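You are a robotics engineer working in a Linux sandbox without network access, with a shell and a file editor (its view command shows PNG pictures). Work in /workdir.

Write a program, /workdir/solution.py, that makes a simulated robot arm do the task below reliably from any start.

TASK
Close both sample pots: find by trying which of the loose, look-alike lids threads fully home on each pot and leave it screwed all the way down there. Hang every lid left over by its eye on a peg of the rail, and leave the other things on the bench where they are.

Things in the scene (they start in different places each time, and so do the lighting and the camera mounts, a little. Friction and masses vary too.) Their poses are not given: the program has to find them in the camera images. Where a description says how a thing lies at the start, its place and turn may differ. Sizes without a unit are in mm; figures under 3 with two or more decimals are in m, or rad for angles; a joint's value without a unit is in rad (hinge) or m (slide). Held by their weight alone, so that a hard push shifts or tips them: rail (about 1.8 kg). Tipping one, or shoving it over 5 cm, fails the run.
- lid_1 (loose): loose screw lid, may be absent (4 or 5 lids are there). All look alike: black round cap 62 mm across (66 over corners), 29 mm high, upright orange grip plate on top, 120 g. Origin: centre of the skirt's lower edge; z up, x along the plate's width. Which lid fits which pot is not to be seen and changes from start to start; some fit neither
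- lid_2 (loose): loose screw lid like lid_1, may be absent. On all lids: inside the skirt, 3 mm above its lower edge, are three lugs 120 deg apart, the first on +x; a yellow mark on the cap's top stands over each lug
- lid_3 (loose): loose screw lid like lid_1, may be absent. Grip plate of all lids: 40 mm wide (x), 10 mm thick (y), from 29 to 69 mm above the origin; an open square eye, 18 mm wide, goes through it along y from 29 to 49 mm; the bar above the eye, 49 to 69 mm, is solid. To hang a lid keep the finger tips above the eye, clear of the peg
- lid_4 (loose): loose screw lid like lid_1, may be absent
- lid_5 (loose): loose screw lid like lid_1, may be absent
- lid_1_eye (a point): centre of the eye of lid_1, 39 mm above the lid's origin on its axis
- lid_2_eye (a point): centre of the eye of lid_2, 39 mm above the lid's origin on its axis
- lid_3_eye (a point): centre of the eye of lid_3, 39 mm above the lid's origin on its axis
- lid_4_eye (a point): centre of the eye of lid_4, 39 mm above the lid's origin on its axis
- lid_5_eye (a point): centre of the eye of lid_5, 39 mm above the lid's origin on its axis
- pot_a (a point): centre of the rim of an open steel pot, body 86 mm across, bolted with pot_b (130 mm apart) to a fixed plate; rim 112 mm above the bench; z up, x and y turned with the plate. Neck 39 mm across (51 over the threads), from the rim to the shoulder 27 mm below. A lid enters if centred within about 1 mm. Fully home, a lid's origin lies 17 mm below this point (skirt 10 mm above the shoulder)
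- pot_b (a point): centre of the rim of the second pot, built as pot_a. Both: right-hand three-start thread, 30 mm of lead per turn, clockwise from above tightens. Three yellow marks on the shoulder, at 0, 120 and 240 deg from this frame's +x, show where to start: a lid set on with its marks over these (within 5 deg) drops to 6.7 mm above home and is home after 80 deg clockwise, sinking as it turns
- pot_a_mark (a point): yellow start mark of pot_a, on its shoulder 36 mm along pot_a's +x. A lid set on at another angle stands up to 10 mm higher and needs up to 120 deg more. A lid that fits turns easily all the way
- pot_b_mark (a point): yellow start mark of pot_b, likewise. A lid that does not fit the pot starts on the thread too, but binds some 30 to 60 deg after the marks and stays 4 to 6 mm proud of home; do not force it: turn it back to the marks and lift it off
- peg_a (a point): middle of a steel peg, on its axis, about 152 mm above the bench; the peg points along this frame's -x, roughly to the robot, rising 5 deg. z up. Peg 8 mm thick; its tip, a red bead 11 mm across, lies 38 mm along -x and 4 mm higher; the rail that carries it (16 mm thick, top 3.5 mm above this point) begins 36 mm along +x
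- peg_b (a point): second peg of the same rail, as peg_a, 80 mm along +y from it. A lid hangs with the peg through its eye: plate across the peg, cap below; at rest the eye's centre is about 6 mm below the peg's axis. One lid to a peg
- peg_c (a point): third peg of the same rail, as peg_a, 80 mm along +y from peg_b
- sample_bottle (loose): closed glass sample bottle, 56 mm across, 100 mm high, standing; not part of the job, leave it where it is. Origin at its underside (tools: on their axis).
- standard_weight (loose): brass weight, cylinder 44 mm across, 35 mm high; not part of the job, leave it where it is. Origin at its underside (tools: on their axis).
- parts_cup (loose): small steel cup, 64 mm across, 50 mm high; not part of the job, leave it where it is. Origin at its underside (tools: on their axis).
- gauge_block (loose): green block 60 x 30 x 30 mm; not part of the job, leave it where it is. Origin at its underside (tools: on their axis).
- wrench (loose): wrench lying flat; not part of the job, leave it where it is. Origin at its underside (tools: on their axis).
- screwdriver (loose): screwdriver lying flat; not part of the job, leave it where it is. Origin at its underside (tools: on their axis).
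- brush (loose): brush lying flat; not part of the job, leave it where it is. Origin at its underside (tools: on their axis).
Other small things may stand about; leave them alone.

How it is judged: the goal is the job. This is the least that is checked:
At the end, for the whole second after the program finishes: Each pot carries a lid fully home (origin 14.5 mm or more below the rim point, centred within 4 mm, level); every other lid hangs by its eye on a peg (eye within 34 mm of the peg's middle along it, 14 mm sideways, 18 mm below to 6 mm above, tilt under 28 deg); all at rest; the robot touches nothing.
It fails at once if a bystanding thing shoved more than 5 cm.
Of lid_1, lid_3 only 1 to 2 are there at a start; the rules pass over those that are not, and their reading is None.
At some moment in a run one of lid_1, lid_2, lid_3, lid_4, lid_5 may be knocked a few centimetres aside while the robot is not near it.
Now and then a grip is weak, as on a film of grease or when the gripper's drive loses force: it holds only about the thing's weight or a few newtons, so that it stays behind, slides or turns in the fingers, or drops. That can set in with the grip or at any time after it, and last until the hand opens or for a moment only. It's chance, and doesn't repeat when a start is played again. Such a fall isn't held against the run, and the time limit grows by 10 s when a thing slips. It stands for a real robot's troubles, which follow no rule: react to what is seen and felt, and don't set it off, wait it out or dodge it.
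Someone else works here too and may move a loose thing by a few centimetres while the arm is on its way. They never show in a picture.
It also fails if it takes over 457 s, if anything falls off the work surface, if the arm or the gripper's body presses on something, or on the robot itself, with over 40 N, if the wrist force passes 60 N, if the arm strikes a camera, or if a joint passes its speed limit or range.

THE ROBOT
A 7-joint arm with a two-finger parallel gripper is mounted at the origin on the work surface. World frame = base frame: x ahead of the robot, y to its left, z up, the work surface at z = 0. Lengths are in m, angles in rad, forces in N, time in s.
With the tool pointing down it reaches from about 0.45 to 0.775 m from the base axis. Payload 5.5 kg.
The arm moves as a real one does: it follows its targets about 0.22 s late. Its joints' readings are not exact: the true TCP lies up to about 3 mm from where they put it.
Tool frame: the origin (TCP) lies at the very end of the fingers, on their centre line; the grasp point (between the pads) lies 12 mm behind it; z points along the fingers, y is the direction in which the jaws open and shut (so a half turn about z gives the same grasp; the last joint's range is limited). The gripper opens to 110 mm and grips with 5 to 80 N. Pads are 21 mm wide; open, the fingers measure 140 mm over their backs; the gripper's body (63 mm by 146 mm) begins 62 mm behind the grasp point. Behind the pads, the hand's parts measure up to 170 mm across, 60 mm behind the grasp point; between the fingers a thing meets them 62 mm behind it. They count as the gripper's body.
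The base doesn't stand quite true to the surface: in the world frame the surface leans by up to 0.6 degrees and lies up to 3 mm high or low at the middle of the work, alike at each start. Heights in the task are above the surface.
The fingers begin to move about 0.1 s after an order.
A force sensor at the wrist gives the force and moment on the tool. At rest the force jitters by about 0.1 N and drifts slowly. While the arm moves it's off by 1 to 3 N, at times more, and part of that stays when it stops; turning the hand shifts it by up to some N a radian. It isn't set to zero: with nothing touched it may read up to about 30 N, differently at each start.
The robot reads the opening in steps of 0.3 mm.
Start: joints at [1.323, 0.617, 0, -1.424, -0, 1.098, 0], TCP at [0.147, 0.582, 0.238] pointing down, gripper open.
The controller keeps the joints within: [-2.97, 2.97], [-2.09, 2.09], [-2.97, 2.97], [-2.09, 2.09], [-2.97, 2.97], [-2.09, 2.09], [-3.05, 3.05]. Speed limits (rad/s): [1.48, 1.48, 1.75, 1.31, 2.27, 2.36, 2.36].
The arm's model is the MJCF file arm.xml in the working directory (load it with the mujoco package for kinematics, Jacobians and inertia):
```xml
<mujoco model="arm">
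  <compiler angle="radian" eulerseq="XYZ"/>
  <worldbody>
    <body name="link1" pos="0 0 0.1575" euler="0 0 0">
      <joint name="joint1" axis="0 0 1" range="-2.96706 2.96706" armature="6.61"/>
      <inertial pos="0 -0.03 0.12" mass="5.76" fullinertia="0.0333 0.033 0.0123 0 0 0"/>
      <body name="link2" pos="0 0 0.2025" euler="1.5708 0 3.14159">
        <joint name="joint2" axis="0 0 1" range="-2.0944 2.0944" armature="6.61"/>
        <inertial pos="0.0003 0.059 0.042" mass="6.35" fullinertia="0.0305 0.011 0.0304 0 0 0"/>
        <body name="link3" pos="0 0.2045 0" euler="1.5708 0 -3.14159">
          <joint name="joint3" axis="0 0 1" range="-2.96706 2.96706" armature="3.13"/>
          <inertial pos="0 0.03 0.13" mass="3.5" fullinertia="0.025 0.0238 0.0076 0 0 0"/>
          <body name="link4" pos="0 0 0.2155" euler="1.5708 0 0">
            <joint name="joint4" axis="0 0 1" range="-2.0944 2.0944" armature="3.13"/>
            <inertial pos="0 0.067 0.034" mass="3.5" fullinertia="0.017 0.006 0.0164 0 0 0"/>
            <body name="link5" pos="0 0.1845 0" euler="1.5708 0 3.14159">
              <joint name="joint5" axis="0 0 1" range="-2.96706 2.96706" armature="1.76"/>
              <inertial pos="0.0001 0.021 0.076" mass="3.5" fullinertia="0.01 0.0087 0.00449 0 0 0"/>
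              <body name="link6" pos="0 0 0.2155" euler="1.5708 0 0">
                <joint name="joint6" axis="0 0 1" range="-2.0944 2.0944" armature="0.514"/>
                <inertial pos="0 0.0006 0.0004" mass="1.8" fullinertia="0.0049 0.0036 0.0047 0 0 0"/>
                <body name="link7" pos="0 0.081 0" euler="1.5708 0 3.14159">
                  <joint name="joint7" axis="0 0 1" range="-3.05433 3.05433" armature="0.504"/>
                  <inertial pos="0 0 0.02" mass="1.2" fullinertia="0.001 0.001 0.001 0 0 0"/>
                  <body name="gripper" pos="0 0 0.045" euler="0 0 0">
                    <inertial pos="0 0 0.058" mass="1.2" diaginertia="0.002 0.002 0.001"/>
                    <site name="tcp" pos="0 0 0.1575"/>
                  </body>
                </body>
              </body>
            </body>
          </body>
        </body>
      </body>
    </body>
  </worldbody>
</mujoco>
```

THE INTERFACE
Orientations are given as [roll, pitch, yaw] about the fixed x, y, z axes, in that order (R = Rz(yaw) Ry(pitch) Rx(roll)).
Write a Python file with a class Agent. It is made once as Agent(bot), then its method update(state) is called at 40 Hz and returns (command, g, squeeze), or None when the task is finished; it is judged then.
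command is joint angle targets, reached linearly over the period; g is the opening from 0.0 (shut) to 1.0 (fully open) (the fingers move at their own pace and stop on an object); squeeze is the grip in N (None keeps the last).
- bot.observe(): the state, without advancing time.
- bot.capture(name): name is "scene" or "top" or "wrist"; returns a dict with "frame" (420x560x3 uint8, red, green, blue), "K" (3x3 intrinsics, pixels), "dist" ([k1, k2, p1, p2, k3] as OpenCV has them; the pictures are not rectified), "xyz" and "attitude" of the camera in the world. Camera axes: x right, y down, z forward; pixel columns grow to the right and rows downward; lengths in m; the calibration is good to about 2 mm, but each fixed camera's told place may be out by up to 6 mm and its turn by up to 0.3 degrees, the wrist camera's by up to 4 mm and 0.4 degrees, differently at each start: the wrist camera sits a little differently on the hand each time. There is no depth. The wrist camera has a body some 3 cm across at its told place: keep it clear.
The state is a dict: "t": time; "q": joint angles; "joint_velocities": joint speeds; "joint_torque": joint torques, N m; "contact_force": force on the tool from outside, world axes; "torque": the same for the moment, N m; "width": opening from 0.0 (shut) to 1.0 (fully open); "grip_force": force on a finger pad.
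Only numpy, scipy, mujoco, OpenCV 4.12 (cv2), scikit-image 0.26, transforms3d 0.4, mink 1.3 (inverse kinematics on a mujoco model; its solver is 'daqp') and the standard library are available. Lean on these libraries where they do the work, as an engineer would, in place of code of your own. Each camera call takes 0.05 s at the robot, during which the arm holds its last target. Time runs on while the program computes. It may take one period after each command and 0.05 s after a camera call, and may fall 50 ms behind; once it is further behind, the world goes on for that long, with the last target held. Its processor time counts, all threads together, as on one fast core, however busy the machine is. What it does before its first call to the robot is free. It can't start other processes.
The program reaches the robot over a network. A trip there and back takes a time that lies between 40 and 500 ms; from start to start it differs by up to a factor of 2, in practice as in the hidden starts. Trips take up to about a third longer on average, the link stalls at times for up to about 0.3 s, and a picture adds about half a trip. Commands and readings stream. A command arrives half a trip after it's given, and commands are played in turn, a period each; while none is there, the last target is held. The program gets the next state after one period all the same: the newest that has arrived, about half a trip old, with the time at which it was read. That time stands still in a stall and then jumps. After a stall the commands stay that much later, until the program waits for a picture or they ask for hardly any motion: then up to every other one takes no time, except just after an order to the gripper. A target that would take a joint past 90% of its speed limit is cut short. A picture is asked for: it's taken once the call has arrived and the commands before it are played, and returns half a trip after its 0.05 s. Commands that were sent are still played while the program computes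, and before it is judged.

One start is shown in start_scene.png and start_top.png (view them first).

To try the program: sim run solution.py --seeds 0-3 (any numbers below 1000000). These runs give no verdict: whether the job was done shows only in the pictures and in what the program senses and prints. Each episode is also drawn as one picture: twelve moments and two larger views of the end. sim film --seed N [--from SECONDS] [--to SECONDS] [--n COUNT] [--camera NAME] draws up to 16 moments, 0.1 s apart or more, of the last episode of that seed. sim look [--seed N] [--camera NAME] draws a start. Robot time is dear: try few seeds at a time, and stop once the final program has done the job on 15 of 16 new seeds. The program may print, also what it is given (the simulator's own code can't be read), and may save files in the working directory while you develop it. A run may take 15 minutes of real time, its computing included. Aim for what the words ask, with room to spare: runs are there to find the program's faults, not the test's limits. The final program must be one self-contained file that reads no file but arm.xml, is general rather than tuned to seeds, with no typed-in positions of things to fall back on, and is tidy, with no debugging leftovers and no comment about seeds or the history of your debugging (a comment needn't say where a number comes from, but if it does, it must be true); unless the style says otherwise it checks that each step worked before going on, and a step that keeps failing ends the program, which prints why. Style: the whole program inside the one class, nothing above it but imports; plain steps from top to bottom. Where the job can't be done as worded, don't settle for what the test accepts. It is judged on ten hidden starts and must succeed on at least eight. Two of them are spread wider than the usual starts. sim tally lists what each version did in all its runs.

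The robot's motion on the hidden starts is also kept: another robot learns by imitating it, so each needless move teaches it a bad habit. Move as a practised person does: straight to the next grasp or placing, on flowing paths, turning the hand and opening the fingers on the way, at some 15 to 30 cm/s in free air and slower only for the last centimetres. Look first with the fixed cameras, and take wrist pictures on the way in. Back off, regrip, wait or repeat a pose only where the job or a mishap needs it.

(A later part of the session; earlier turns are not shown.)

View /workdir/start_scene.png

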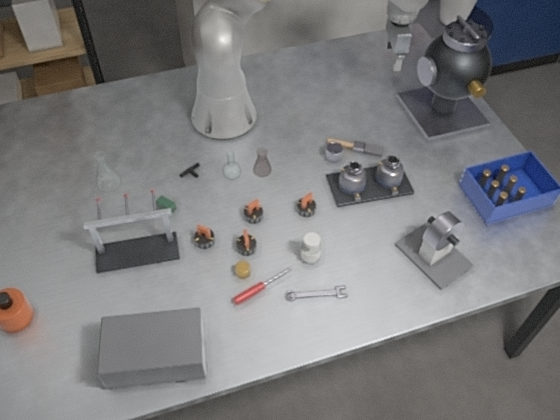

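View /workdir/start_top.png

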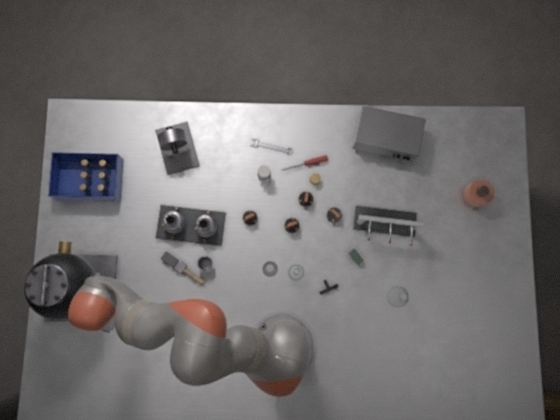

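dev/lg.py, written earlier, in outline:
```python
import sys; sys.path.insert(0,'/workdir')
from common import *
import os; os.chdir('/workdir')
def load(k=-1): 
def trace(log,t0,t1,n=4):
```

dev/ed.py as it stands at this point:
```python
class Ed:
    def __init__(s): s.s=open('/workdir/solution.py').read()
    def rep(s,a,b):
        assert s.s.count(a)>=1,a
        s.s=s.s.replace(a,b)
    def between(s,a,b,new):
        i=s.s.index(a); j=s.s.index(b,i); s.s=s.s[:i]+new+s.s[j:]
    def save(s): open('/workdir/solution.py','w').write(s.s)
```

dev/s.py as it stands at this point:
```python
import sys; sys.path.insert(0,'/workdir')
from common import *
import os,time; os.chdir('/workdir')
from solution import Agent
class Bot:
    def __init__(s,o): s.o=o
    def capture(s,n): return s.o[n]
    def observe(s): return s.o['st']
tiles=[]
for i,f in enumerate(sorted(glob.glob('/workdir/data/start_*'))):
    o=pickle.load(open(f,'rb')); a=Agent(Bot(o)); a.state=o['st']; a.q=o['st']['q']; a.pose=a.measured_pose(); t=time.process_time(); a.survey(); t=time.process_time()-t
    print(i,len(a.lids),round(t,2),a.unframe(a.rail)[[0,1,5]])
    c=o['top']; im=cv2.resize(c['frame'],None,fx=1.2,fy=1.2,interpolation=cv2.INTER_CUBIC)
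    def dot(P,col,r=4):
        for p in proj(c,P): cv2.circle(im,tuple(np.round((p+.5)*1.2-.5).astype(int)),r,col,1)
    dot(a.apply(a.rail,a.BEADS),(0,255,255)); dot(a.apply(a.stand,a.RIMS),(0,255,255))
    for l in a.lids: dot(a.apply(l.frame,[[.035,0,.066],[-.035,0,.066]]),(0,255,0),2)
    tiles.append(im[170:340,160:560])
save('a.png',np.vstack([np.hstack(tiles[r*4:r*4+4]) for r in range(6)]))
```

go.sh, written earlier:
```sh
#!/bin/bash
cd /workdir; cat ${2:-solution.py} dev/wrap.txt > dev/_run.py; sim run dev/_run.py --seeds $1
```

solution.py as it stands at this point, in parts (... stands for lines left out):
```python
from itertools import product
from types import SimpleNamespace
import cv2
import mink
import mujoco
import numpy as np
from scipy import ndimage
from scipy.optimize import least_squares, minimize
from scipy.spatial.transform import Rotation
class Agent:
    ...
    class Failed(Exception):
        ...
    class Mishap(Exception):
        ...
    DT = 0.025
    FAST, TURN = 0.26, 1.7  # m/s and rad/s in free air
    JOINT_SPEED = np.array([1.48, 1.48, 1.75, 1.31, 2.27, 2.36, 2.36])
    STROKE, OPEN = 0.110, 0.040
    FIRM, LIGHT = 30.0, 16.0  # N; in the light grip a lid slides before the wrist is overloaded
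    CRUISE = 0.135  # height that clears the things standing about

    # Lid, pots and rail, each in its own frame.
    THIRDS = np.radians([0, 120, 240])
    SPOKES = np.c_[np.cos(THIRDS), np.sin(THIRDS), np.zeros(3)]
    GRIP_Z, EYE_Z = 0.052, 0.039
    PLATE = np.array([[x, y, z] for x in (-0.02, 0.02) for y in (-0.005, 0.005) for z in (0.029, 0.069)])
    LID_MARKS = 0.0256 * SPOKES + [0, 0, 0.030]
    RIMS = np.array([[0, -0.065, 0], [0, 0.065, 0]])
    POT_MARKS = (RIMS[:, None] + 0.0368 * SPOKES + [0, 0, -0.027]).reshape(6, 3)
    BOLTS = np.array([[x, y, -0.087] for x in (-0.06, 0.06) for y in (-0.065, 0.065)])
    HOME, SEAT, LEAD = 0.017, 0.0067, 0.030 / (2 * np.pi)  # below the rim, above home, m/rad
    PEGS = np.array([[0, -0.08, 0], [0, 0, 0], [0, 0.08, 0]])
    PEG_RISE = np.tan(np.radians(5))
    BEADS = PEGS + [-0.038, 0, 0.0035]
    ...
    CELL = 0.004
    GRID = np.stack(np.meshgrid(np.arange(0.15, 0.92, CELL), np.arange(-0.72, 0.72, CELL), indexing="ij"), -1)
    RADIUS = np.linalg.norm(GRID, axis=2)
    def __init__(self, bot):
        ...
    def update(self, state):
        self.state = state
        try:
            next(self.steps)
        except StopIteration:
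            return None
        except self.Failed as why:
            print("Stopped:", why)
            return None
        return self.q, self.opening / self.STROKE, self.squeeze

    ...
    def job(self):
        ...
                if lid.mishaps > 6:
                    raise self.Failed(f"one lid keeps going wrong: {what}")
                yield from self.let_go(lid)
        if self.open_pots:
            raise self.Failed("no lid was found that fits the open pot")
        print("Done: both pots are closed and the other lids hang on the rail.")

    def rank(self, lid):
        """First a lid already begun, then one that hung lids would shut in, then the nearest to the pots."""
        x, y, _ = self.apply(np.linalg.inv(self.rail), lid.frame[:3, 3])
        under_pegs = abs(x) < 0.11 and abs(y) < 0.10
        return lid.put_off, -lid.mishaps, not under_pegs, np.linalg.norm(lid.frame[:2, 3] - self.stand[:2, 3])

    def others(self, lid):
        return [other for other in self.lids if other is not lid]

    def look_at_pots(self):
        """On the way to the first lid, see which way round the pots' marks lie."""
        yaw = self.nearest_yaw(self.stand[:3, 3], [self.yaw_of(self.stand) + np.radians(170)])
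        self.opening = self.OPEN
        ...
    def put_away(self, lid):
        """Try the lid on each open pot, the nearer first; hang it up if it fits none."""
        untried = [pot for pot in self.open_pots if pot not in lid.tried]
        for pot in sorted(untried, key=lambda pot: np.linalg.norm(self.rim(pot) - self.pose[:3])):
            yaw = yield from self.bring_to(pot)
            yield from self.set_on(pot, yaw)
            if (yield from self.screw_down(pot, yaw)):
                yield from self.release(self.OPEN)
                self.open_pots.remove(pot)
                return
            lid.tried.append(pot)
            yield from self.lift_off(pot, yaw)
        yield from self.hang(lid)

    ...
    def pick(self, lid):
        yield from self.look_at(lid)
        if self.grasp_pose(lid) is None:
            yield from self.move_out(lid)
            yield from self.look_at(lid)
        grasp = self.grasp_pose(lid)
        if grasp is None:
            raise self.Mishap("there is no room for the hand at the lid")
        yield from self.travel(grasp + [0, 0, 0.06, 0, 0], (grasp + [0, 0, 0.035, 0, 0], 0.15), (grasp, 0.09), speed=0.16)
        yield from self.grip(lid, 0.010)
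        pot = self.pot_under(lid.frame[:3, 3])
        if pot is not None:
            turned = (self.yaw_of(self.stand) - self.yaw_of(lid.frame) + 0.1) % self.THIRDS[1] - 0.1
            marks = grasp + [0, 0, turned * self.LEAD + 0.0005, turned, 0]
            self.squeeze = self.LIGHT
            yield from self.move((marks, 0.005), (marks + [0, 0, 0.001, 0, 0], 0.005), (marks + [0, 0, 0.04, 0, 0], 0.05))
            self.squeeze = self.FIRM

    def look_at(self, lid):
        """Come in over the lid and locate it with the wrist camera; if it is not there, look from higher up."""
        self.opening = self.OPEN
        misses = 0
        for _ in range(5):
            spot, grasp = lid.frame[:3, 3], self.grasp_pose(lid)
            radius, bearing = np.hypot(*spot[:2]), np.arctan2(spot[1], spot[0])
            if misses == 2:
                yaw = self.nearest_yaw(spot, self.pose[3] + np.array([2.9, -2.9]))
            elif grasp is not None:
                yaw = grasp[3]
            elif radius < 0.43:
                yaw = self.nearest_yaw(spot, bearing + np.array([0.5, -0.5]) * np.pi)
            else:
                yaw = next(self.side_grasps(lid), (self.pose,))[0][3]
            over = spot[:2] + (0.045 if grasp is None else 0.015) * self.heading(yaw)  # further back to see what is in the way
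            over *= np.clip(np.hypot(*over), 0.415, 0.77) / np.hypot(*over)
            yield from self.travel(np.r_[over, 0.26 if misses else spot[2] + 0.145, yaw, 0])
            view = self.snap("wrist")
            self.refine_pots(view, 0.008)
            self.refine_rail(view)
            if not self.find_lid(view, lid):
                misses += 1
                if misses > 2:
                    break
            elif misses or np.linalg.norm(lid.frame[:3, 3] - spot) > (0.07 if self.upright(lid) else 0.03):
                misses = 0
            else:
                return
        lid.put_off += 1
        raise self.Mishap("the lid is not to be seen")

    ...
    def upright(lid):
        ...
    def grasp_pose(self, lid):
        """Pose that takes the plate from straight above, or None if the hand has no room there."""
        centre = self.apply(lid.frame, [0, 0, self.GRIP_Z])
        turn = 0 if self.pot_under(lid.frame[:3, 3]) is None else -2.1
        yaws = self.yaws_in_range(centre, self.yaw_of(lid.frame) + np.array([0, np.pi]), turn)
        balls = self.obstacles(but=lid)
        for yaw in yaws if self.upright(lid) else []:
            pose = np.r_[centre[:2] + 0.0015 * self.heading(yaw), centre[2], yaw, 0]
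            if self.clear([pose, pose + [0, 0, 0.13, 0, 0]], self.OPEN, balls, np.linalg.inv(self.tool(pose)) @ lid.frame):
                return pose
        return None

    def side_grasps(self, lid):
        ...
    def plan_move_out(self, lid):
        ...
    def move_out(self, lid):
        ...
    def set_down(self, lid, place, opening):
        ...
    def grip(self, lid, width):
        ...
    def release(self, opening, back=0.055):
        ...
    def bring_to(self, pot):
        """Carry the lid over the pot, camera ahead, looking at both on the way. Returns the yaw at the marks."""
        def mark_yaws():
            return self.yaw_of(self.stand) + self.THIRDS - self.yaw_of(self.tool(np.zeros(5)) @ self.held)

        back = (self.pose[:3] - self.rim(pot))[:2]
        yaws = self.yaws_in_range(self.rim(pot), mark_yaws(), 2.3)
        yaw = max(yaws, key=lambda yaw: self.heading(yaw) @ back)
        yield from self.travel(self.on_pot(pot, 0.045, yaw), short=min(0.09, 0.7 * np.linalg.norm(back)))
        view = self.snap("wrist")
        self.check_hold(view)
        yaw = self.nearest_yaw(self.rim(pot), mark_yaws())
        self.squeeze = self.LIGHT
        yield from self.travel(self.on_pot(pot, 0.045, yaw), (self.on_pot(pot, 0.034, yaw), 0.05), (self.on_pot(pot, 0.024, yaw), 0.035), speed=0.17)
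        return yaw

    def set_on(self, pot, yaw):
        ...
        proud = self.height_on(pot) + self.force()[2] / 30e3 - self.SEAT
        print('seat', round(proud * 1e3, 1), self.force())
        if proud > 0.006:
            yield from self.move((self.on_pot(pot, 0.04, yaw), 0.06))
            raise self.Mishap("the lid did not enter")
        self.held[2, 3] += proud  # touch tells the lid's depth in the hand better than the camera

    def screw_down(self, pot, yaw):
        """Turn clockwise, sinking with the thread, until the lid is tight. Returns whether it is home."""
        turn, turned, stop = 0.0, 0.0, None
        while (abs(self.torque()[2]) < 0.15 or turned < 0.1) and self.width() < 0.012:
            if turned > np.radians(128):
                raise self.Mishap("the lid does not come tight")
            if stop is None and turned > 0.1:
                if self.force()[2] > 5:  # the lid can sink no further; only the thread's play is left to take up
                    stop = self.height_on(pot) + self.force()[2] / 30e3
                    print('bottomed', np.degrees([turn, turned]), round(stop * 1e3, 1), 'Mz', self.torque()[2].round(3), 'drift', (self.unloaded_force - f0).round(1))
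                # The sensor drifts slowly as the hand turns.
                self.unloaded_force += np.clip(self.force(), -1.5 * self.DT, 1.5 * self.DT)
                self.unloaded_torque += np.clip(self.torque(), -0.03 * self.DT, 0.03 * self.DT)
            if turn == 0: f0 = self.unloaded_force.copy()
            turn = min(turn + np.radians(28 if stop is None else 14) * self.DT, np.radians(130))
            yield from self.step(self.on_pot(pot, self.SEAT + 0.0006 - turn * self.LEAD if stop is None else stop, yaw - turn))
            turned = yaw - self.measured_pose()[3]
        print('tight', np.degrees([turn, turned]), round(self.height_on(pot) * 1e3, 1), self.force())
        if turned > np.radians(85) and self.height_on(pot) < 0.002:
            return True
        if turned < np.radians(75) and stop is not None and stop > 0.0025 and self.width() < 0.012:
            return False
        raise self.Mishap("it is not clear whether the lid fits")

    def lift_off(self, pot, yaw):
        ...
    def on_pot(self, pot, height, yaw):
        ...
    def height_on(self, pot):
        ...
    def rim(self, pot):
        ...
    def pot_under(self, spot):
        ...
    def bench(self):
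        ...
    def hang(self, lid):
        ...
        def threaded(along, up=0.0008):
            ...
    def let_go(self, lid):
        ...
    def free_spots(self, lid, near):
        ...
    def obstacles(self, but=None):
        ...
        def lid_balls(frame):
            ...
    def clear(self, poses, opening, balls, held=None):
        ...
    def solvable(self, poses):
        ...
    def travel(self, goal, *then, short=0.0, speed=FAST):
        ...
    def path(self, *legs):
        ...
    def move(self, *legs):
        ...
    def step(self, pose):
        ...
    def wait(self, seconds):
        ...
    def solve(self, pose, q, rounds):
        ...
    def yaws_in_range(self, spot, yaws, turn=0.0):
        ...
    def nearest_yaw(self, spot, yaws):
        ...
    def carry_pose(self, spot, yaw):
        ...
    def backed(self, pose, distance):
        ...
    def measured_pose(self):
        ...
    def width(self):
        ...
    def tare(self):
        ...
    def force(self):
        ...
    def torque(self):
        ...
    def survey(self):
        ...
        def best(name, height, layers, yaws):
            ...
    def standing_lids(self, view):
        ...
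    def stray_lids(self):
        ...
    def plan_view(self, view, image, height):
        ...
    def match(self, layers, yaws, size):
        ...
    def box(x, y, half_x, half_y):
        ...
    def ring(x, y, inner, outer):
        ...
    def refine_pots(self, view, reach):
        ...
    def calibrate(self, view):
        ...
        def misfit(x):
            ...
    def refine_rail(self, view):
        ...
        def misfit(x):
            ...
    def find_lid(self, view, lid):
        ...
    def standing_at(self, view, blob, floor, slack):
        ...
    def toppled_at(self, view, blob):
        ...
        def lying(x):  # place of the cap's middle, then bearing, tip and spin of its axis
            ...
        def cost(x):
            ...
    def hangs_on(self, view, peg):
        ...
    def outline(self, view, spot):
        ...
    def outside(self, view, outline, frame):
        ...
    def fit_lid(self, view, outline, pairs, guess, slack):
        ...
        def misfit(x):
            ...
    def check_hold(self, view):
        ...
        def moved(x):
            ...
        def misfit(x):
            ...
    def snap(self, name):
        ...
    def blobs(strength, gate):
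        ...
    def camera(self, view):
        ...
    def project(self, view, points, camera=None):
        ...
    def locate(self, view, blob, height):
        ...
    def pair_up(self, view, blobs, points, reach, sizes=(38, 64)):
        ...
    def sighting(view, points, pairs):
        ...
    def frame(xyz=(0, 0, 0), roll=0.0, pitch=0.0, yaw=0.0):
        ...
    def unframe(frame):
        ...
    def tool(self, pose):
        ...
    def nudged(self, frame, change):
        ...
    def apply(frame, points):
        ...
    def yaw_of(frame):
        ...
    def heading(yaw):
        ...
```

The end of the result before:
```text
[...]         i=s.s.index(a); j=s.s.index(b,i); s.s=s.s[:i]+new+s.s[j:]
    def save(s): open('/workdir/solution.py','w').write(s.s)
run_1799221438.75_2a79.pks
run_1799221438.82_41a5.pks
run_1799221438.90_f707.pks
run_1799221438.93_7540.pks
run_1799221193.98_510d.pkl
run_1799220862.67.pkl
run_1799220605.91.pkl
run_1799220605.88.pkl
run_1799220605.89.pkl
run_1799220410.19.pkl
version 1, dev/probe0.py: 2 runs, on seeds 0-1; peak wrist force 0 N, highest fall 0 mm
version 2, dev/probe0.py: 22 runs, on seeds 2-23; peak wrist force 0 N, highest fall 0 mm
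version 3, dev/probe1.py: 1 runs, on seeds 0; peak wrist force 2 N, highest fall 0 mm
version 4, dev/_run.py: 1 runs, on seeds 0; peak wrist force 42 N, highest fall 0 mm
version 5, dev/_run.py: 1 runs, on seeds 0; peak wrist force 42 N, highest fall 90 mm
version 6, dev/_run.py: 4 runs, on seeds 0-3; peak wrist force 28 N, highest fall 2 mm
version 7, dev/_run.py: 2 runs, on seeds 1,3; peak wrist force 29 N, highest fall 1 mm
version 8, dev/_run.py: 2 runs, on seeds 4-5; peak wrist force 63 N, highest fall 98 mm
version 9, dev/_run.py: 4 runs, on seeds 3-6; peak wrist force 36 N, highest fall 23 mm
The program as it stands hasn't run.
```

```bash
cd /workdir && cat -n solution.py | sed -n '648,753p'; for k in 2a79 41a5 f707 7540; do python -c "
import sys; sys.path.insert(0,'dev')
from lg import *
l,p=load('$k'); print('$k',l[-1]['st']['t'],len(p))"; done
```

```text
   648	    def stray_lids(self):
   649	        """A last look for lids that are neither on a pot nor on a peg."""
   650	        view = self.snap("top")
   651	        homes = self.project(view, np.r_[self.apply(self.stand, self.RIMS + [0, 0, 0.03]), self.apply(self.rail, self.PEGS)])
   652	        self.arm.update(self.q)
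   653	        links = self.arm.data.xpos[1:]
   654	        homes = np.r_[homes, self.project(view, np.linspace(links[:-1], links[1:], 4).reshape(-1, 3))]
   655	        margin = np.r_[[12] * 5, [40] * (len(homes) - 5)]  # pixels; the arm has orange parts too
   656	        return [lid for lid in self.standing_lids(view)
   657	                if (np.linalg.norm(homes - self.project(view, lid.frame[:3, 3] + [0, 0, 0.05]), axis=1) > margin).all()]
   658	
   659	    def plan_view(self, view, image, height):
   660	        pixels = self.project(view, np.dstack([self.GRID, np.full_like(self.RADIUS, height)]))
   661	        return cv2.remap(image, pixels.astype(np.float32), None, cv2.INTER_LINEAR, borderMode=cv2.BORDER_REPLICATE)
   662	
   663	    def match(self, layers, yaws, size):
   664	        """Best score and yaw at each cell. A layer is an image and a pattern of its high and low regions."""
   665	        cells = round(size / self.CELL)
   666	        u, v = self.CELL * np.mgrid[-cells:cells + 1, -cells:cells + 1]
   667	        scores = np.zeros((len(yaws), *self.RADIUS.shape), np.float32)
   668	        for score, yaw in zip(scores, yaws):
   669	            for image, pattern in layers:
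   670	                high, low = pattern(np.cos(yaw) * u + np.sin(yaw) * v, np.cos(yaw) * v - np.sin(yaw) * u)
   671	                score += cv2.filter2D(image, -1, (high / high.sum() - low / low.sum()).astype(np.float32))
   672	        return scores.max(0), yaws[scores.argmax(0)]
   673	
   674	    @staticmethod
   675	    def box(x, y, half_x, half_y):
   676	        return (abs(x) < half_x) & (abs(y) < half_y)
   677	
   678	    @staticmethod
   679	    def ring(x, y, inner, outer):
   680	        return (np.hypot(x, y) >= inner) & (np.hypot(x, y) < outer)
   681	
   682	    # ------------------------------------------------------------------ the wrist camera
   683	
   684	    def refine_pots(self, view, reach):
   685	        """Take in the pots' marks that this view shows whole. Returns their number."""
   686	        marks, lens = self.apply(self.stand, self.POT_MARKS), self.camera(view)[:3, 3]
   687	        at_rim = marks + (lens - marks) * 0.027 / (lens - marks)[:, 2:]
   688	        past_neck = np.linalg.norm((at_rim - self.apply(self.stand, self.RIMS).repeat(3, 0))[:, :2], axis=1) > 0.029
   689	        bolts = self.project(view, self.apply(self.stand, self.BOLTS))
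   690	        off_bolts = np.linalg.norm(self.project(view, marks)[:, None] - bolts, axis=2).min(1) > 17
   691	        pairs = [(j, blob) for j, blob in self.pair_up(view, view.marks, marks, reach) if past_neck[j] and off_bolts[j] and j // 3 in self.open_pots]
   692	        if len(pairs) >= 2:
   693	            self.mark_views = self.mark_views[:4] + self.mark_views[4:][-4:] + [self.sighting(view, self.POT_MARKS, pairs)]
   694	            self.calibrate(view)
   695	        return len(pairs)
   696	
   697	    def calibrate(self, view):
   698	        """Fit the pots' frame and the camera's seat on the hand to the marks seen so far, this view's above all."""
   699	        def misfit(x):
   700	            stand, fix = self.frame(x[:3], *x[3:6]), self.frame(x[6:9], *x[9:])
   701	            errors = [(self.project(old, self.apply(stand, points), old.told @ fix) - pixels).ravel() / (0.3 if old is view else 0.5)
   702	                      for old, points, pixels in self.mark_views]
   703	            off_centre = self.apply(self.mount @ fix, np.reshape(self.gripped_bars, (-1, 3)))[:, 1]  # the jaws centre a lid
   704	            return np.r_[np.concatenate(errors), off_centre / 0.0003, (x[2] - 0.112) / 0.005, x[3:5] / 0.006, x[6:9] / 0.003, x[9:] / 0.006]
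   705	
   706	        fit = least_squares(misfit, np.r_[self.unframe(self.stand), self.unframe(self.camera_fix)], loss="soft_l1", x_scale=0.003, ftol=1e-4)
   707	        x = fit.x
   708	        self.stand, self.camera_fix = self.frame(x[:3], *x[3:6]), self.frame(x[6:9], *x[9:])
   709	        print('pots', len(self.mark_views[-1][1]), (x * 1e3).round(1), np.sqrt(np.mean(fit.fun ** 2)).round(2))
   710	
   711	    def refine_rail(self, view):
   712	        """Fit the rail's frame to the beads, above all to those in this view. Returns whether any is seen."""
   713	        pairs = self.pair_up(view, view.beads, self.apply(self.rail, self.BEADS), 0.035, (70, 135))
   714	        if not pairs:
   715	            return False
   716	        self.bead_views = self.bead_views[-3:] + [self.sighting(view, self.BEADS, pairs)]
   717	        start = self.unframe(self.rail)[[0, 1, 2, 5]]
   718	
   719	        def misfit(x):
   720	            errors = [(self.project(old, self.apply(self.frame(x[:3], yaw=x[3]), points)) - pixels).ravel() / (0.5 if old is view else 3)
   721	                      for old, points, pixels in self.bead_views]
   722	            return np.r_[np.concatenate(errors), (x[2] - start[2]) / 0.002, (x[3] - start[3]) / 0.03]
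   723	
   724	        x = least_squares(misfit, start, loss="soft_l1", x_scale=0.003, ftol=1e-4).x
   725	        print('rail', [(j, round(self.locate(view, b, x[2])[1])) for j, b in pairs], x * 1e3, (x - start) * 1e3)
   726	        self.rail = self.frame(x[:3], yaw=x[3])
   727	        return True
   728	
   729	    def find_lid(self, view, lid):
   730	        """Locate the lid, standing or toppled, at the nearest plate not accounted for. Returns whether it was found."""
   731	        known = [self.apply(other.frame, [0, 0, 0.055]) for other in self.others(lid)]
   732	        known += [self.rim(pot) + [0, 0, 0.04] for pot in range(2) if pot not in self.open_pots]
   733	        known += [self.apply(self.rail, self.PEGS[peg] + [-0.007, 0, 0.01]) for peg in range(3) if peg not in self.free_pegs]
   734	        blobs = [blob for blob in view.plates if 200 < self.locate(view, blob, 0.04)[1] < 5000
   735	                 and all(np.linalg.norm(self.locate(view, blob, spot[2])[0] - spot) > 0.025 for spot in known)]
   736	        blobs.sort(key=lambda blob: np.linalg.norm(self.locate(view, blob, lid.frame[2, 3] + 0.055)[0] - lid.frame[:3, 3]))
   737	        for blob in blobs[:3]:
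   738	            on_pot = self.stand[2, 3] - self.HOME + self.SEAT
   739	            found = None
   740	            if self.pot_under(self.locate(view, blob, on_pot + 0.055)[0] - [0, 0, 0.045]) is not None:
   741	                found = self.standing_at(view, blob, on_pot, [0.01, 0.01, 0.004, 0.05, 0.05, 1.0])
   742	            if found is None:
   743	                found = self.standing_at(view, blob, self.bench(), [0.02, 0.02, 0.0015, 0.005, 0.005, 1.0])
   744	            if found is None:  # on the edge of something
   745	                found = self.standing_at(view, blob, self.bench() + 0.005, [0.02, 0.02, 0.005, 0.15, 0.15, 1.0])
   746	            if found is None:
   747	                found = self.toppled_at(view, blob)
   748	            if found is not None:
   749	                print('lid', self.unframe(found) * 1e3, (found - lid.frame)[:3, 3] * 1e3)
   750	                lid.frame = found
   751	                return True
   752	        return False
   753	
2a79 161.6083 26
41a5 141.525 39
f707 85.075 16
7540 87.3167 17
```

```bash
cd /workdir && cat > dev/tq.py <<'E'
import sys; sys.path.insert(0,'/workdir/dev')
from lg import *
import matplotlib; matplotlib.use('Agg')
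import matplotlib.pyplot as plt
segs=[]
for k in sys.argv[1:]:
    log,_=load(k); cur=[]
    for l in log:
        if 'screw_down' in l['w']: cur.append(l)
        elif cur: segs.append((k,cur)); cur=[]
fig,ax=plt.subplots(4,len(sys.argv)-1,figsize=(18,12),squeeze=False)
for k,c in segs:
    i=sys.argv[1:].index(k)
    a=np.degrees([l['st']['q'][6]-c[0]['st']['q'][6] for l in c])
    ax[0,i].plot(a,[l['st']['torque'][2]-c[0]['st']['torque'][2] for l in c])
    ax[1,i].plot(a,[l['st']['contact_force'][2]-c[0]['st']['contact_force'][2] for l in c])
    ax[2,i].plot(a,[l['st']['joint_torque'][6] for l in c])
    ax[3,i].plot(a,[l['st']['width']*110 for l in c])
plt.tight_layout(); plt.savefig('/workdir/pics/a.png',dpi=80)
E
python dev/tq.py 2a79 41a5 f707 7540
```

```text
Traceback (most recent call last):
  File "/workdir/dev/tq.py", line 3, in <module>
    import matplotlib; matplotlib.use('Agg')
    ^^^^^^^^^^^^^^^^^
ModuleNotFoundError: No module named 'matplotlib'
```

```bash
cd /workdir && cat > dev/tq.py <<'E'
import sys; sys.path.insert(0,'/workdir/dev')
from lg import *
segs=[]
for k in sys.argv[1:]:
    log,_=load(k); cur=[]
    for l in log:
        if 'screw_down' in l['w']: cur.append(l)
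        elif cur: segs.append((k,cur)); cur=[]
W,H=450,250
im=np.full((4*H,W*(len(sys.argv)-1),3),255,np.uint8)
rng=[(-.3,.5),(-5,30),(-.5,.5),(9,13)]
cols=[(255,0,0),(0,150,0),(0,0,255),(200,150,0),(200,0,200),(0,170,170),(0,0,0),(120,120,120),(255,120,120)]
cnt={}
for k,c in segs:
    i=sys.argv[1:].index(k); cnt[k]=cnt.get(k,-1)+1
    a=np.degrees([l['st']['q'][6]-c[0]['st']['q'][6] for l in c])
    ys=[[l['st']['torque'][2]-c[0]['st']['torque'][2] for l in c],[l['st']['contact_force'][2]-c[0]['st']['contact_force'][2] for l in c],[l['st']['joint_torque'][6] for l in c],[l['st']['width']*110 for l in c]]
    for r,y in enumerate(ys):
        lo,hi=rng[r]; P=np.c_[i*W+10+a/130*(W-20),r*H+H*(hi-np.array(y))/(hi-lo)].astype(np.int32)
        cv2.polylines(im,[P],False,cols[cnt[k]%9]); z=int(r*H+H*hi/(hi-lo)); cv2.line(im,(i*W,z),(i*W+W,z),(200,200,200)); cv2.rectangle(im,(i*W,r*H),(i*W+W,r*H+H),(0,0,0))
save('a.png',im)
E
python dev/tq.py 2a79 41a5 f707 7540
```

View /workdir/pics/a.png

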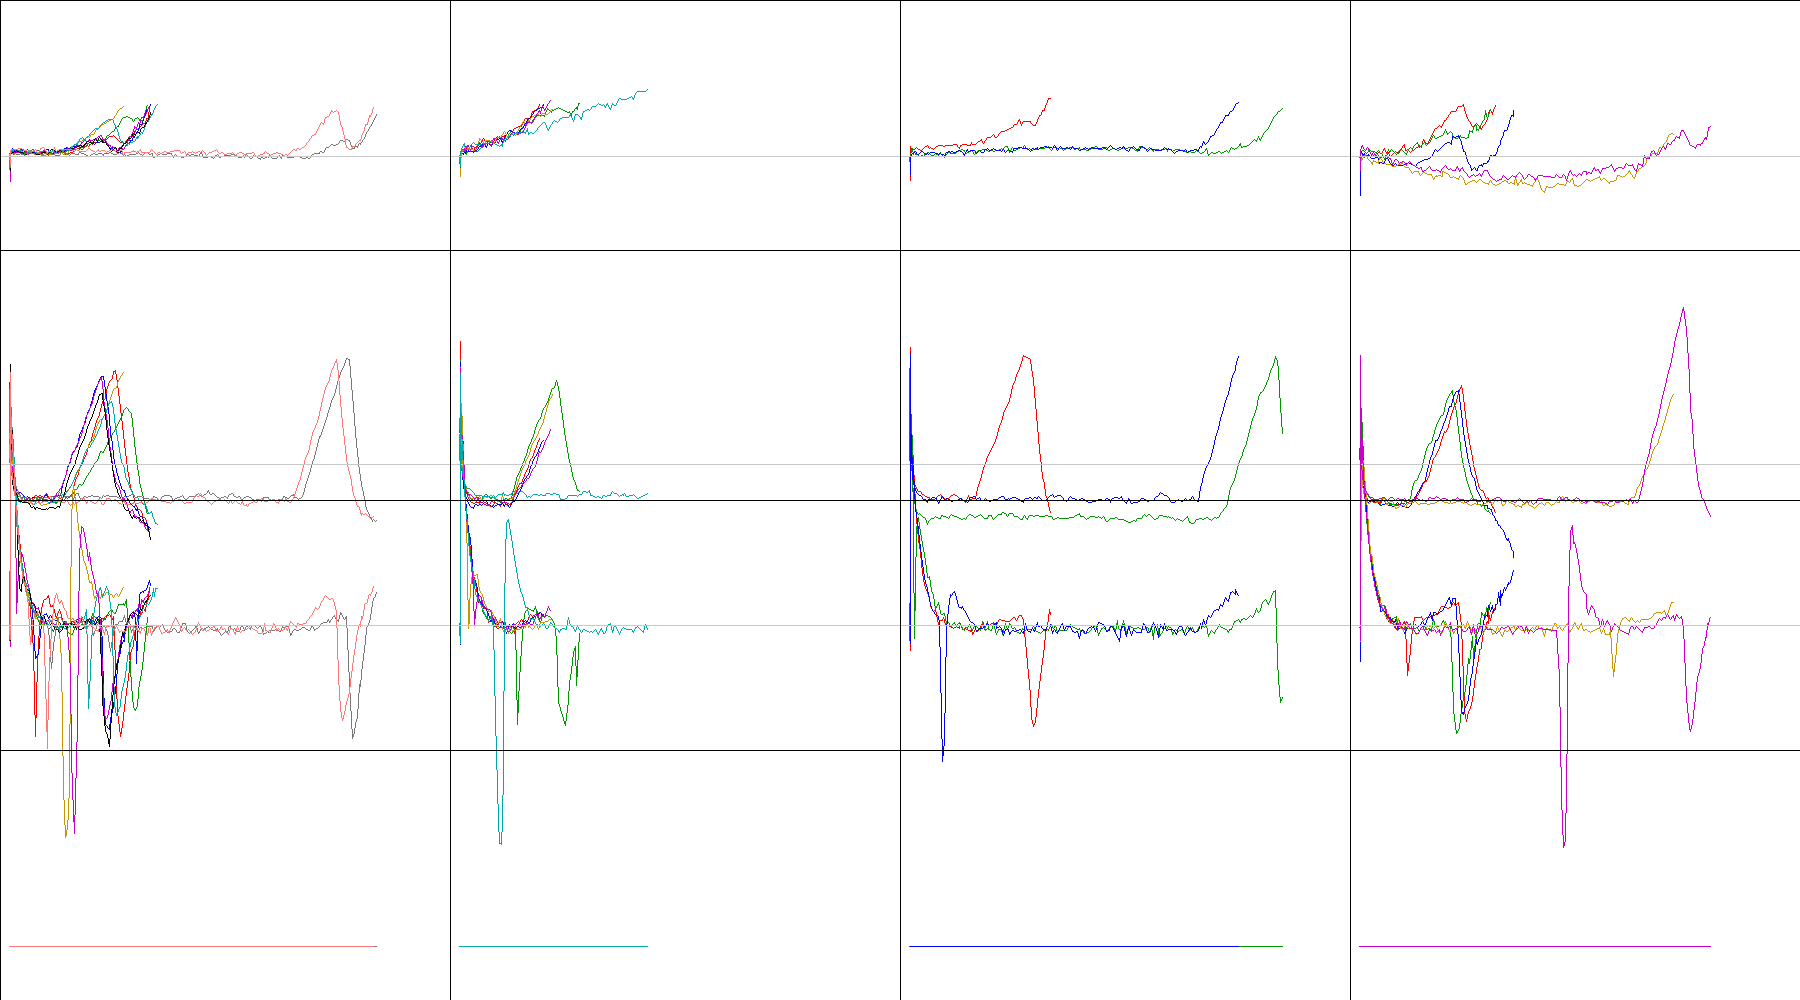

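```bash
cd /workdir && cat > dev/e1.py <<'E'
from ed import Ed
e=Ed()
e.between('    def rank(self, lid):','    def others(','''    def rank(self, lid):
        """First a lid left on a pot or already begun, then one that hung lids would shut in, then the nearest to the pots."""
        spot = lid.frame[:3, 3]
        x, y, _ = self.apply(np.linalg.inv(self.rail), spot)
        under_pegs = abs(x) < 0.11 and abs(y) < 0.10
        return self.pot_under(spot) is None, lid.put_off, -lid.mishaps, not under_pegs, np.linalg.norm(spot - self.stand[:3, 3])

''')
e.between('''        pot = self.pot_under(lid.frame[:3, 3])
        if pot is not None:
            turned''','    def look_at(self','''        pot = self.pot_under(lid.frame[:3, 3])
        if pot is not None:
            yield from self.unscrew(lid, pot)

    def unscrew(self, lid, pot):
        """Take off a lid that was left on a pot. Its height tells in which third of a turn it stands."""
        third, sunk = self.THIRDS[1], self.rim(pot)[2] - self.HOME + self.SEAT - lid.frame[2, 3]
        turned = (self.yaw_of(self.stand) - self.yaw_of(lid.frame) + 0.15) % third - 0.15
        if sunk > 0.0035 and turned < 0.15:
            turned += third
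        marks = self.pose + [0, 0, turned * self.LEAD + 0.0005, turned, 0]
        self.squeeze = self.LIGHT
        yield from self.move((marks, 0.005), (marks + [0, 0, 0.001, 0, 0], 0.005), (marks + [0, 0, 0.04, 0, 0], 0.05))
        self.squeeze = self.FIRM

''')
e.between('''        turn = 0 if self.pot_under(lid''','''        return None

    def side_grasps''','''        on_pot = self.pot_under(lid.frame[:3, 3]) is not None
        yaws = self.yaws_in_range(centre, self.yaw_of(lid.frame) + np.array([0, np.pi]), -2.3 if on_pot else 0)
        balls = self.obstacles(but=lid)
        for yaw in yaws if self.upright(lid) else []:
            pose = np.r_[centre[:2] + 0.0015 * self.heading(yaw), centre[2], yaw, 0]
            held = np.linalg.inv(self.tool(pose)) @ lid.frame
            if on_pot or self.clear([pose, pose + [0, 0, 0.13, 0, 0]], self.OPEN, balls, held):
                return pose
''')
e.rep("key=lambda yaw: self.heading(yaw) @ back)","key=lambda yaw: self.heading(yaw) @ back - 0.005 * abs(yaw - self.pose[3]))")
e.between("        turn, turned, stop = 0.0, 0.0, None","        print('tight'",'''        turn, turned, stop = 0.0, 0.0, None
        while (self.torque()[2] < 0.1 or turned < 0.15) and self.width() < 0.012:
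            if turned > np.radians(128):
                raise self.Mishap("the lid does not come tight")
            if stop is None and turned > 0.1 and self.force()[2] > 5:
                stop = self.height_on(pot) + self.force()[2] / 30e3  # the lid sinks no further; only the thread's play is left
                print('bottomed', np.degrees([turn, turned]), round(stop * 1e3, 1), 'Mz', self.torque()[2].round(3))
            turn = min(turn + np.radians(28 if stop is None else 14) * self.DT, np.radians(130))
            yield from self.step(self.on_pot(pot, self.SEAT + 0.0006 - turn * self.LEAD if stop is None else stop, yaw - turn))
            # The sensor's zero wanders as the hand turns, but more slowly than the load of a lid coming tight rises.
            advance = max(yaw - self.measured_pose()[3] - turned, 0)
            turned += advance
            self.unloaded_torque += np.clip(self.torque(), -0.4 * advance, 0.4 * advance)
            if stop is None and turned > 0.1:
                self.unloaded_force += np.clip(self.force(), -5 * advance, 5 * advance)
''')
e.rep("round(self.height_on(pot) * 1e3, 1), self.force())","round(self.height_on(pot) * 1e3, 1), self.force(), self.state['joint_torque'][6].round(2))")
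e.rep("0.0256 * SPOKES","0.0253 * SPOKES")
e.save()
E
cd dev && python e1.py && cd .. && cat > dev/rest.txt <<'E'

_Plain0 = Agent
class Agent(_Plain0):
    def job(s):
        yield from super().job()
        for i in range(6):
            s.snap('wrist'); yield from s.wait(0.1 + 0.03 * i)
E
dev/go.sh 6-9 dev/rest.txt | grep -v -E '^    (pots|rail|   stand)'
```

```text
seed 6: stopped at 28.21 s: the force at the wrist passed 60 N (28.21 s, 0.76 s of it while the program computed)
  peaks (forces smoothed over 0.04 s; joint_speed as a share of its limit): {'wrist_N': 69.56, 'joint_speed': 0.74}; upsets: ['lid_1 knocked at 21.8 s']
  printed:
    /workdir/data/run_1799221796.34_1eb4.pks
    lid [  465.1959    -6.1102    -0.211      2.0882     0.179  -1698.3481] [ 2.4419  6.0545 -0.9879]
    hold 1 [-0.7543 -1.849  -0.0465] pitch 0.1 [-0.  0.] edge -0.1 dx -0.8
    seat -0.3 [-1.3428 -0.0226  8.9875]
    bottomed [106.4   88.76] 0.2 Mz 0.0
    tight [121.1    112.3776] 0.1 [ 3.1513  0.9438 -5.5918] 0.17
    lid [  630.7081   -40.2671     2.7451     1.1874     0.3988 -3139.5738] [11.954  43.8977  1.9682]
    25 s: the fingers did not close on the lid
    lid [  634.8122   -21.8527     1.4503     1.3659     0.7385 -3137.2113] [ 4.1042 18.4143 -1.2948]
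seed 7: ran (130.67 s, 0.96 s of it while the program computed)
  peaks (forces smoothed over 0.04 s; joint_speed as a share of its limit): {'wrist_N': 23.09, 'joint_speed': 0.82}; upsets: ['lid_2 knocked at 33.3 s']
  printed:
    /workdir/data/run_1799221796.43_35a8.pks
    lid [ 546.6891   68.5024   -1.3011   -0.1761    0.1176 -182.905 ] [-2.5585  1.3613  0.005 ]
    hold 1 [-0.1716  0.3404  0.0728] pitch -2.6 [ 0.  -0.1] edge 0.7 dx -1.0
    seat 0.4 [ 0.5933 -3.1851  4.72  ]
    bottomed [44.1    30.4783] 5.0 Mz 0.008
    tight [55.65   48.7817] 4.7 [-2.4007  0.2214 -4.509 ] 0.19
    20 s: the lid is not in its place in the hand
    lid [ 516.0096  144.8793   -0.8302   -2.0273    0.3848 2012.9503] [-1.238   1.7382  0.6448]
    hold 1 [-0.1582 -0.138   0.0562] pitch -3.5 [-0.  -0.1] edge 0.7 dx -0.9
    34 s: the lid slid in the fingers as it was set on
    lid [ 520.0886  405.2738  103.0834  -21.027    19.4072 1875.4631] [-0.4102  2.6523  6.6662]
    hold 2 [-0.6291  0.1216  0.5627] pitch 2.1 [ 0.2 -0.3 -0.2  0.9] edge -0.9 dx 1.0
    seat 2.9 [-0.4353 -0.256   5.6077]
    bottomed [35.7    22.9656] 5.7 Mz 0.013
    tight [52.5    45.2498] 5.5 [ 0.3203  0.9459 -4.7367] 0.24
    hold 2 [-0.9479 -0.2307  0.7783] pitch 2.1 [-0.3 -1.3  0.3  0.5] edge 0.2 dx -0.2
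    hung [-0.3031  3.6262  0.1129 82.9961 -6.1751 -8.0438] 0.2142970151633392
    lid [ 412.1325  -23.4119   -0.2425    1.3574   -0.3145 -674.2956] [-53.1151 -22.553    1.0635]
    lid [ 466.4789  -11.173    -0.2917    0.5725   -0.2507 -676.3815] [-2.7673  1.6848  0.2513]
    hold 2 [-1.7832  0.0219 -0.7539] pitch -0.4 [-0.2 -0.5  0.2  0.3] edge 0.4 dx -0.3
    seat 0.8 [-0.7864 -0.6371  6.4528]
    bottomed [32.2    19.2353] 6.0 Mz 0.003
    tight [51.1    44.6081] 5.8 [ 1.0015  0.3161 -5.5077] 0.17
    hold 2 [-2.0273 -0.0582 -0.8272] pitch -0.6 [-0.2 -0.4  0.2  0.3] edge 0.2 dx -0.0
    seat 1.7 [-0.5161 -0.4497  4.5865]
    bottomed [102.9     86.6631] 0.3 Mz 0.0
    tight [119.7    111.5759] 0.1 [ 0.7332 -0.1637 -2.7659] 0.17
    lid [  642.2725    14.064      0.0636    -0.0964     0.2428 -2787.3898] [5.025  2.9229 1.3697]
    hold 2 [-1.9993  0.0554 -1.6217] pitch 0.5 [-0.2 -0.4  0.2  0.4] edge -0.1 dx -0.4
    seat 0.5 [-0.2626 -0.2461  4.9107]
    bottomed [100.8     87.3613] 0.3 Mz 0.011
    tight [117.25   110.6414] 0.1 [ 0.3495 -1.0698 -3.8088] 0.21
    lid [ 494.4314 -186.4413   -0.6577   -1.7395    0.2971  494.3253] [-2.8162 -1.5824  0.6483]
    lid [ 482.9457 -135.86     -0.1253   -0.8895   -0.088   496.9156] [ 1.6977 -3.0003  0.3286]
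    hold 2 [-1.3776  0.0713 -0.6295] pitch -0.2 [-0.1 -0.3  0.1  0.2] edge 0.3 dx 0.1
    hung [ 0.1682  1.3224  0.0643 36.9216 -3.3806 -1.6469] 0.22766085463788954
    Done: both pots are closed and the other lids hang on the rail.
seed 8: ran (116.06 s, 0.86 s of it while the program computed)
  peaks (forces smoothed over 0.04 s; joint_speed as a share of its limit): {'wrist_N': 25.08, 'joint_speed': 0.71}; upsets: ['lid_2 was moved 16 mm at 7.8 s', 'lid_5 knocked at 17.2 s']
  printed:
    /workdir/data/run_1799221796.27_938e.pks
    lid [ 433.949    78.8079    0.1918   -0.622    -0.2712 2492.9197] [2.7289 4.6265 0.2485]
    hold 2 [-1.6786  0.5354  0.0847] pitch 0.1 [ 0.  -0.1 -0.   0.1] edge -0.1 dx -0.2
    seat 1.7 [-0.9592 -0.2461  4.9831]
    bottomed [39.9    22.4966] 5.8 Mz 0.005
    tight [57.4   47.531] 5.5 [-0.5862  0.4292 -5.2571] 0.22
    hold 2 [-2.0466 -0.0143  0.8127] pitch 0.2 [-0.2 -0.   0.2 -0. ] edge 0.1 dx 0.2
    seat 1.3 [-0.6018 -0.2486  5.0614]
    bottomed [40.6    19.6979] 6.0 Mz 0.0
    tight [56.     45.3974] 5.7 [ 1.4011  1.6395 -6.24  ] 0.19
    hold 2 [-2.8499  0.0374  0.5043] pitch 0.1 [-0.2  0.1  0.2 -0.1] edge 0.2 dx -0.3
    hung [ 0.0653  3.2891  0.1939 67.9422 -7.5006 -8.1205] 0.16783609982599046
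    lid [655.7861   4.7436   0.1211  -1.7627  -0.1462 806.0517] [ 8.566  70.5622  0.1779]
    lid [655.3434   4.3634  -0.9306  -1.7782   0.0401 802.1179] [-0.4427 -0.3802 -1.0518]
    hold 1 [-1.5023 -0.2155  0.0012] pitch 0.0 [-0.  0.] edge -0.0 dx 0.0
    seat -0.7 [-0.3838 -0.9327  4.5433]
    bottomed [40.6    22.9619] 5.7 Mz 0.005
    tight [55.65   46.8143] 5.5 [ 0.3471 -0.4496 -6.1285] 0.21
    hold 1 [-1.7472 -0.1109 -0.751 ] pitch -0.8 [ 0. -0.] edge 0.5 dx 0.1
    seat -0.4 [-0.7845 -0.7184  4.7105]
    bottomed [39.2   22.264] 5.7 Mz 0.002
    tight [54.95   46.3465] 5.4 [ 0.4543  1.9705 -5.9067] 0.21
    hold 1 [-2.6073  0.0383 -0.8338] pitch -0.1 [0. 0.] edge -0.4 dx 0.5
    hung [ 0.1384  3.7664  0.0887 69.9398 -5.1082 -4.452 ] 0.17693839279824886
    lid [  489.9248   -18.4       -0.0121    -0.0155    -0.0341 -1992.5975] [10.7048 15.4185  0.0447]
    hold 2 [-1.7345  0.0673 -0.077 ] pitch 0.1 [-0.  -0.3  0.   0.4] edge -0.1 dx -0.2
    seat 1.2 [ 0.3586 -0.1899  5.0587]
    bottomed [105.      87.3627] 0.3 Mz 0.0
    tight [122.85   112.8916] 0.1 [ 0.5393  0.5537 -3.6127] 0.23
    lid [  538.5924  -104.3806    -1.0957     1.5423    -0.0773 -1394.3446] [ 3.3723  1.4379 -1.039 ]
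    hold 1 [-0.8981  0.0525  0.0054] pitch -0.2 [ 0. -0.] edge 0.1 dx -0.6
    seat -0.1 [-0.7455 -0.873   4.9672]
    bottomed [107.1     89.4619] 0.2 Mz 0.006
    tight [120.4    111.6619] -0.1 [-0.1473  0.3041 -3.3368] 0.2
    Done: both pots are closed and the other lids hang on the rail.
seed 9: ran (77.01 s, 1.02 s of it while the program computed)
  peaks (forces smoothed over 0.04 s; joint_speed as a share of its limit): {'wrist_N': 23.59, 'joint_speed': 0.82}; upsets: ['lid_1 was moved 22 mm at 7.2 s', 'lid_5 knocked at 43.3 s']
  printed:
    /workdir/data/run_1799221796.41_f407.pks
    lid [ 457.6639   79.8862   -0.1325   -1.2881   -0.0294 2045.3172] [3.4148 0.9947 0.5269]
    hold 2 [-0.7033  2.2212 -0.6783] pitch 0.2 [-0.1 -0.1  0.1  0.1] edge -0.1 dx 0.8
    seat 1.7 [-0.4823 -0.128   4.9782]
    bottomed [37.8    21.5634] 5.8 Mz 0.012
    tight [54.95   46.4152] 5.6 [ 0.0094  0.697  -5.393 ] 0.28
    hold 2 [-1.1401  0.0239 -0.2821] pitch 0.2 [-0.2  0.   0.2 -0. ] edge 0.2 dx 0.0
    seat 1.4 [-0.2883 -0.4918  5.4019]
    bottomed [107.1     89.6928] 0.2 Mz 0.011
    tight [121.45  112.488] -0.0 [ 1.1824  0.0793 -3.124 ] 0.22
    lid [ 571.7828   37.6465    0.2812   -0.7799    0.198  2455.7004] [1.5337 2.755  0.9405]
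    hold 2 [-0.9199  0.0436 -0.665 ] pitch 0.1 [-0.1 -0.4  0.1  0.3] edge -0.0 dx 0.6
    seat 1.1 [-0.5696 -0.6839  4.9951]
    bottomed [104.3    87.363] 0.3 Mz 0.003
    tight [120.05   111.3299] 0.1 [ 1.6092  1.9829 -4.4604] 0.16
    lid [  527.5076   -32.4331     0.308      1.257      0.0689 -2995.9506] [-46.7414  48.6754   0.9674]
    49 s: the hand can't get at the lid
    lid [ 457.1861  -84.9515   -0.8538    0.7887   -0.4885 -574.7855] [-17.0629  -7.8429  -0.1944]
    hold 1 [-1.0034 -0.0747 -0.0772] pitch 0.4 [-0.  0.] edge -0.3 dx -0.6
    hung [  0.6844   4.9186   0.3234  97.0346 -21.7437  -9.4187] 0.19297619004798605
    lid [  525.969    -31.9939     0.0719     0.1466     0.095  -2996.0951] [-1.5386  0.4393 -0.2361]
    hold 2 [-1.348  -0.0455 -0.3294] pitch 0.2 [-0.1 -0.3  0.1  0.3] edge -0.1 dx 0.2
    hung [-0.3009  4.1403  0.0958 81.1065 -1.3584  5.2367] 0.16690867915036733
    Done: both pots are closed and the other lids hang on the rail.
seed 6 drawn, picture: /workdir/pics/film_43_6.png
seed 7 drawn, picture: /workdir/pics/film_43_7.png
seed 8 drawn, picture: /workdir/pics/film_43_8.png
seed 9 drawn, picture: /workdir/pics/film_43_9.png
4 run
```

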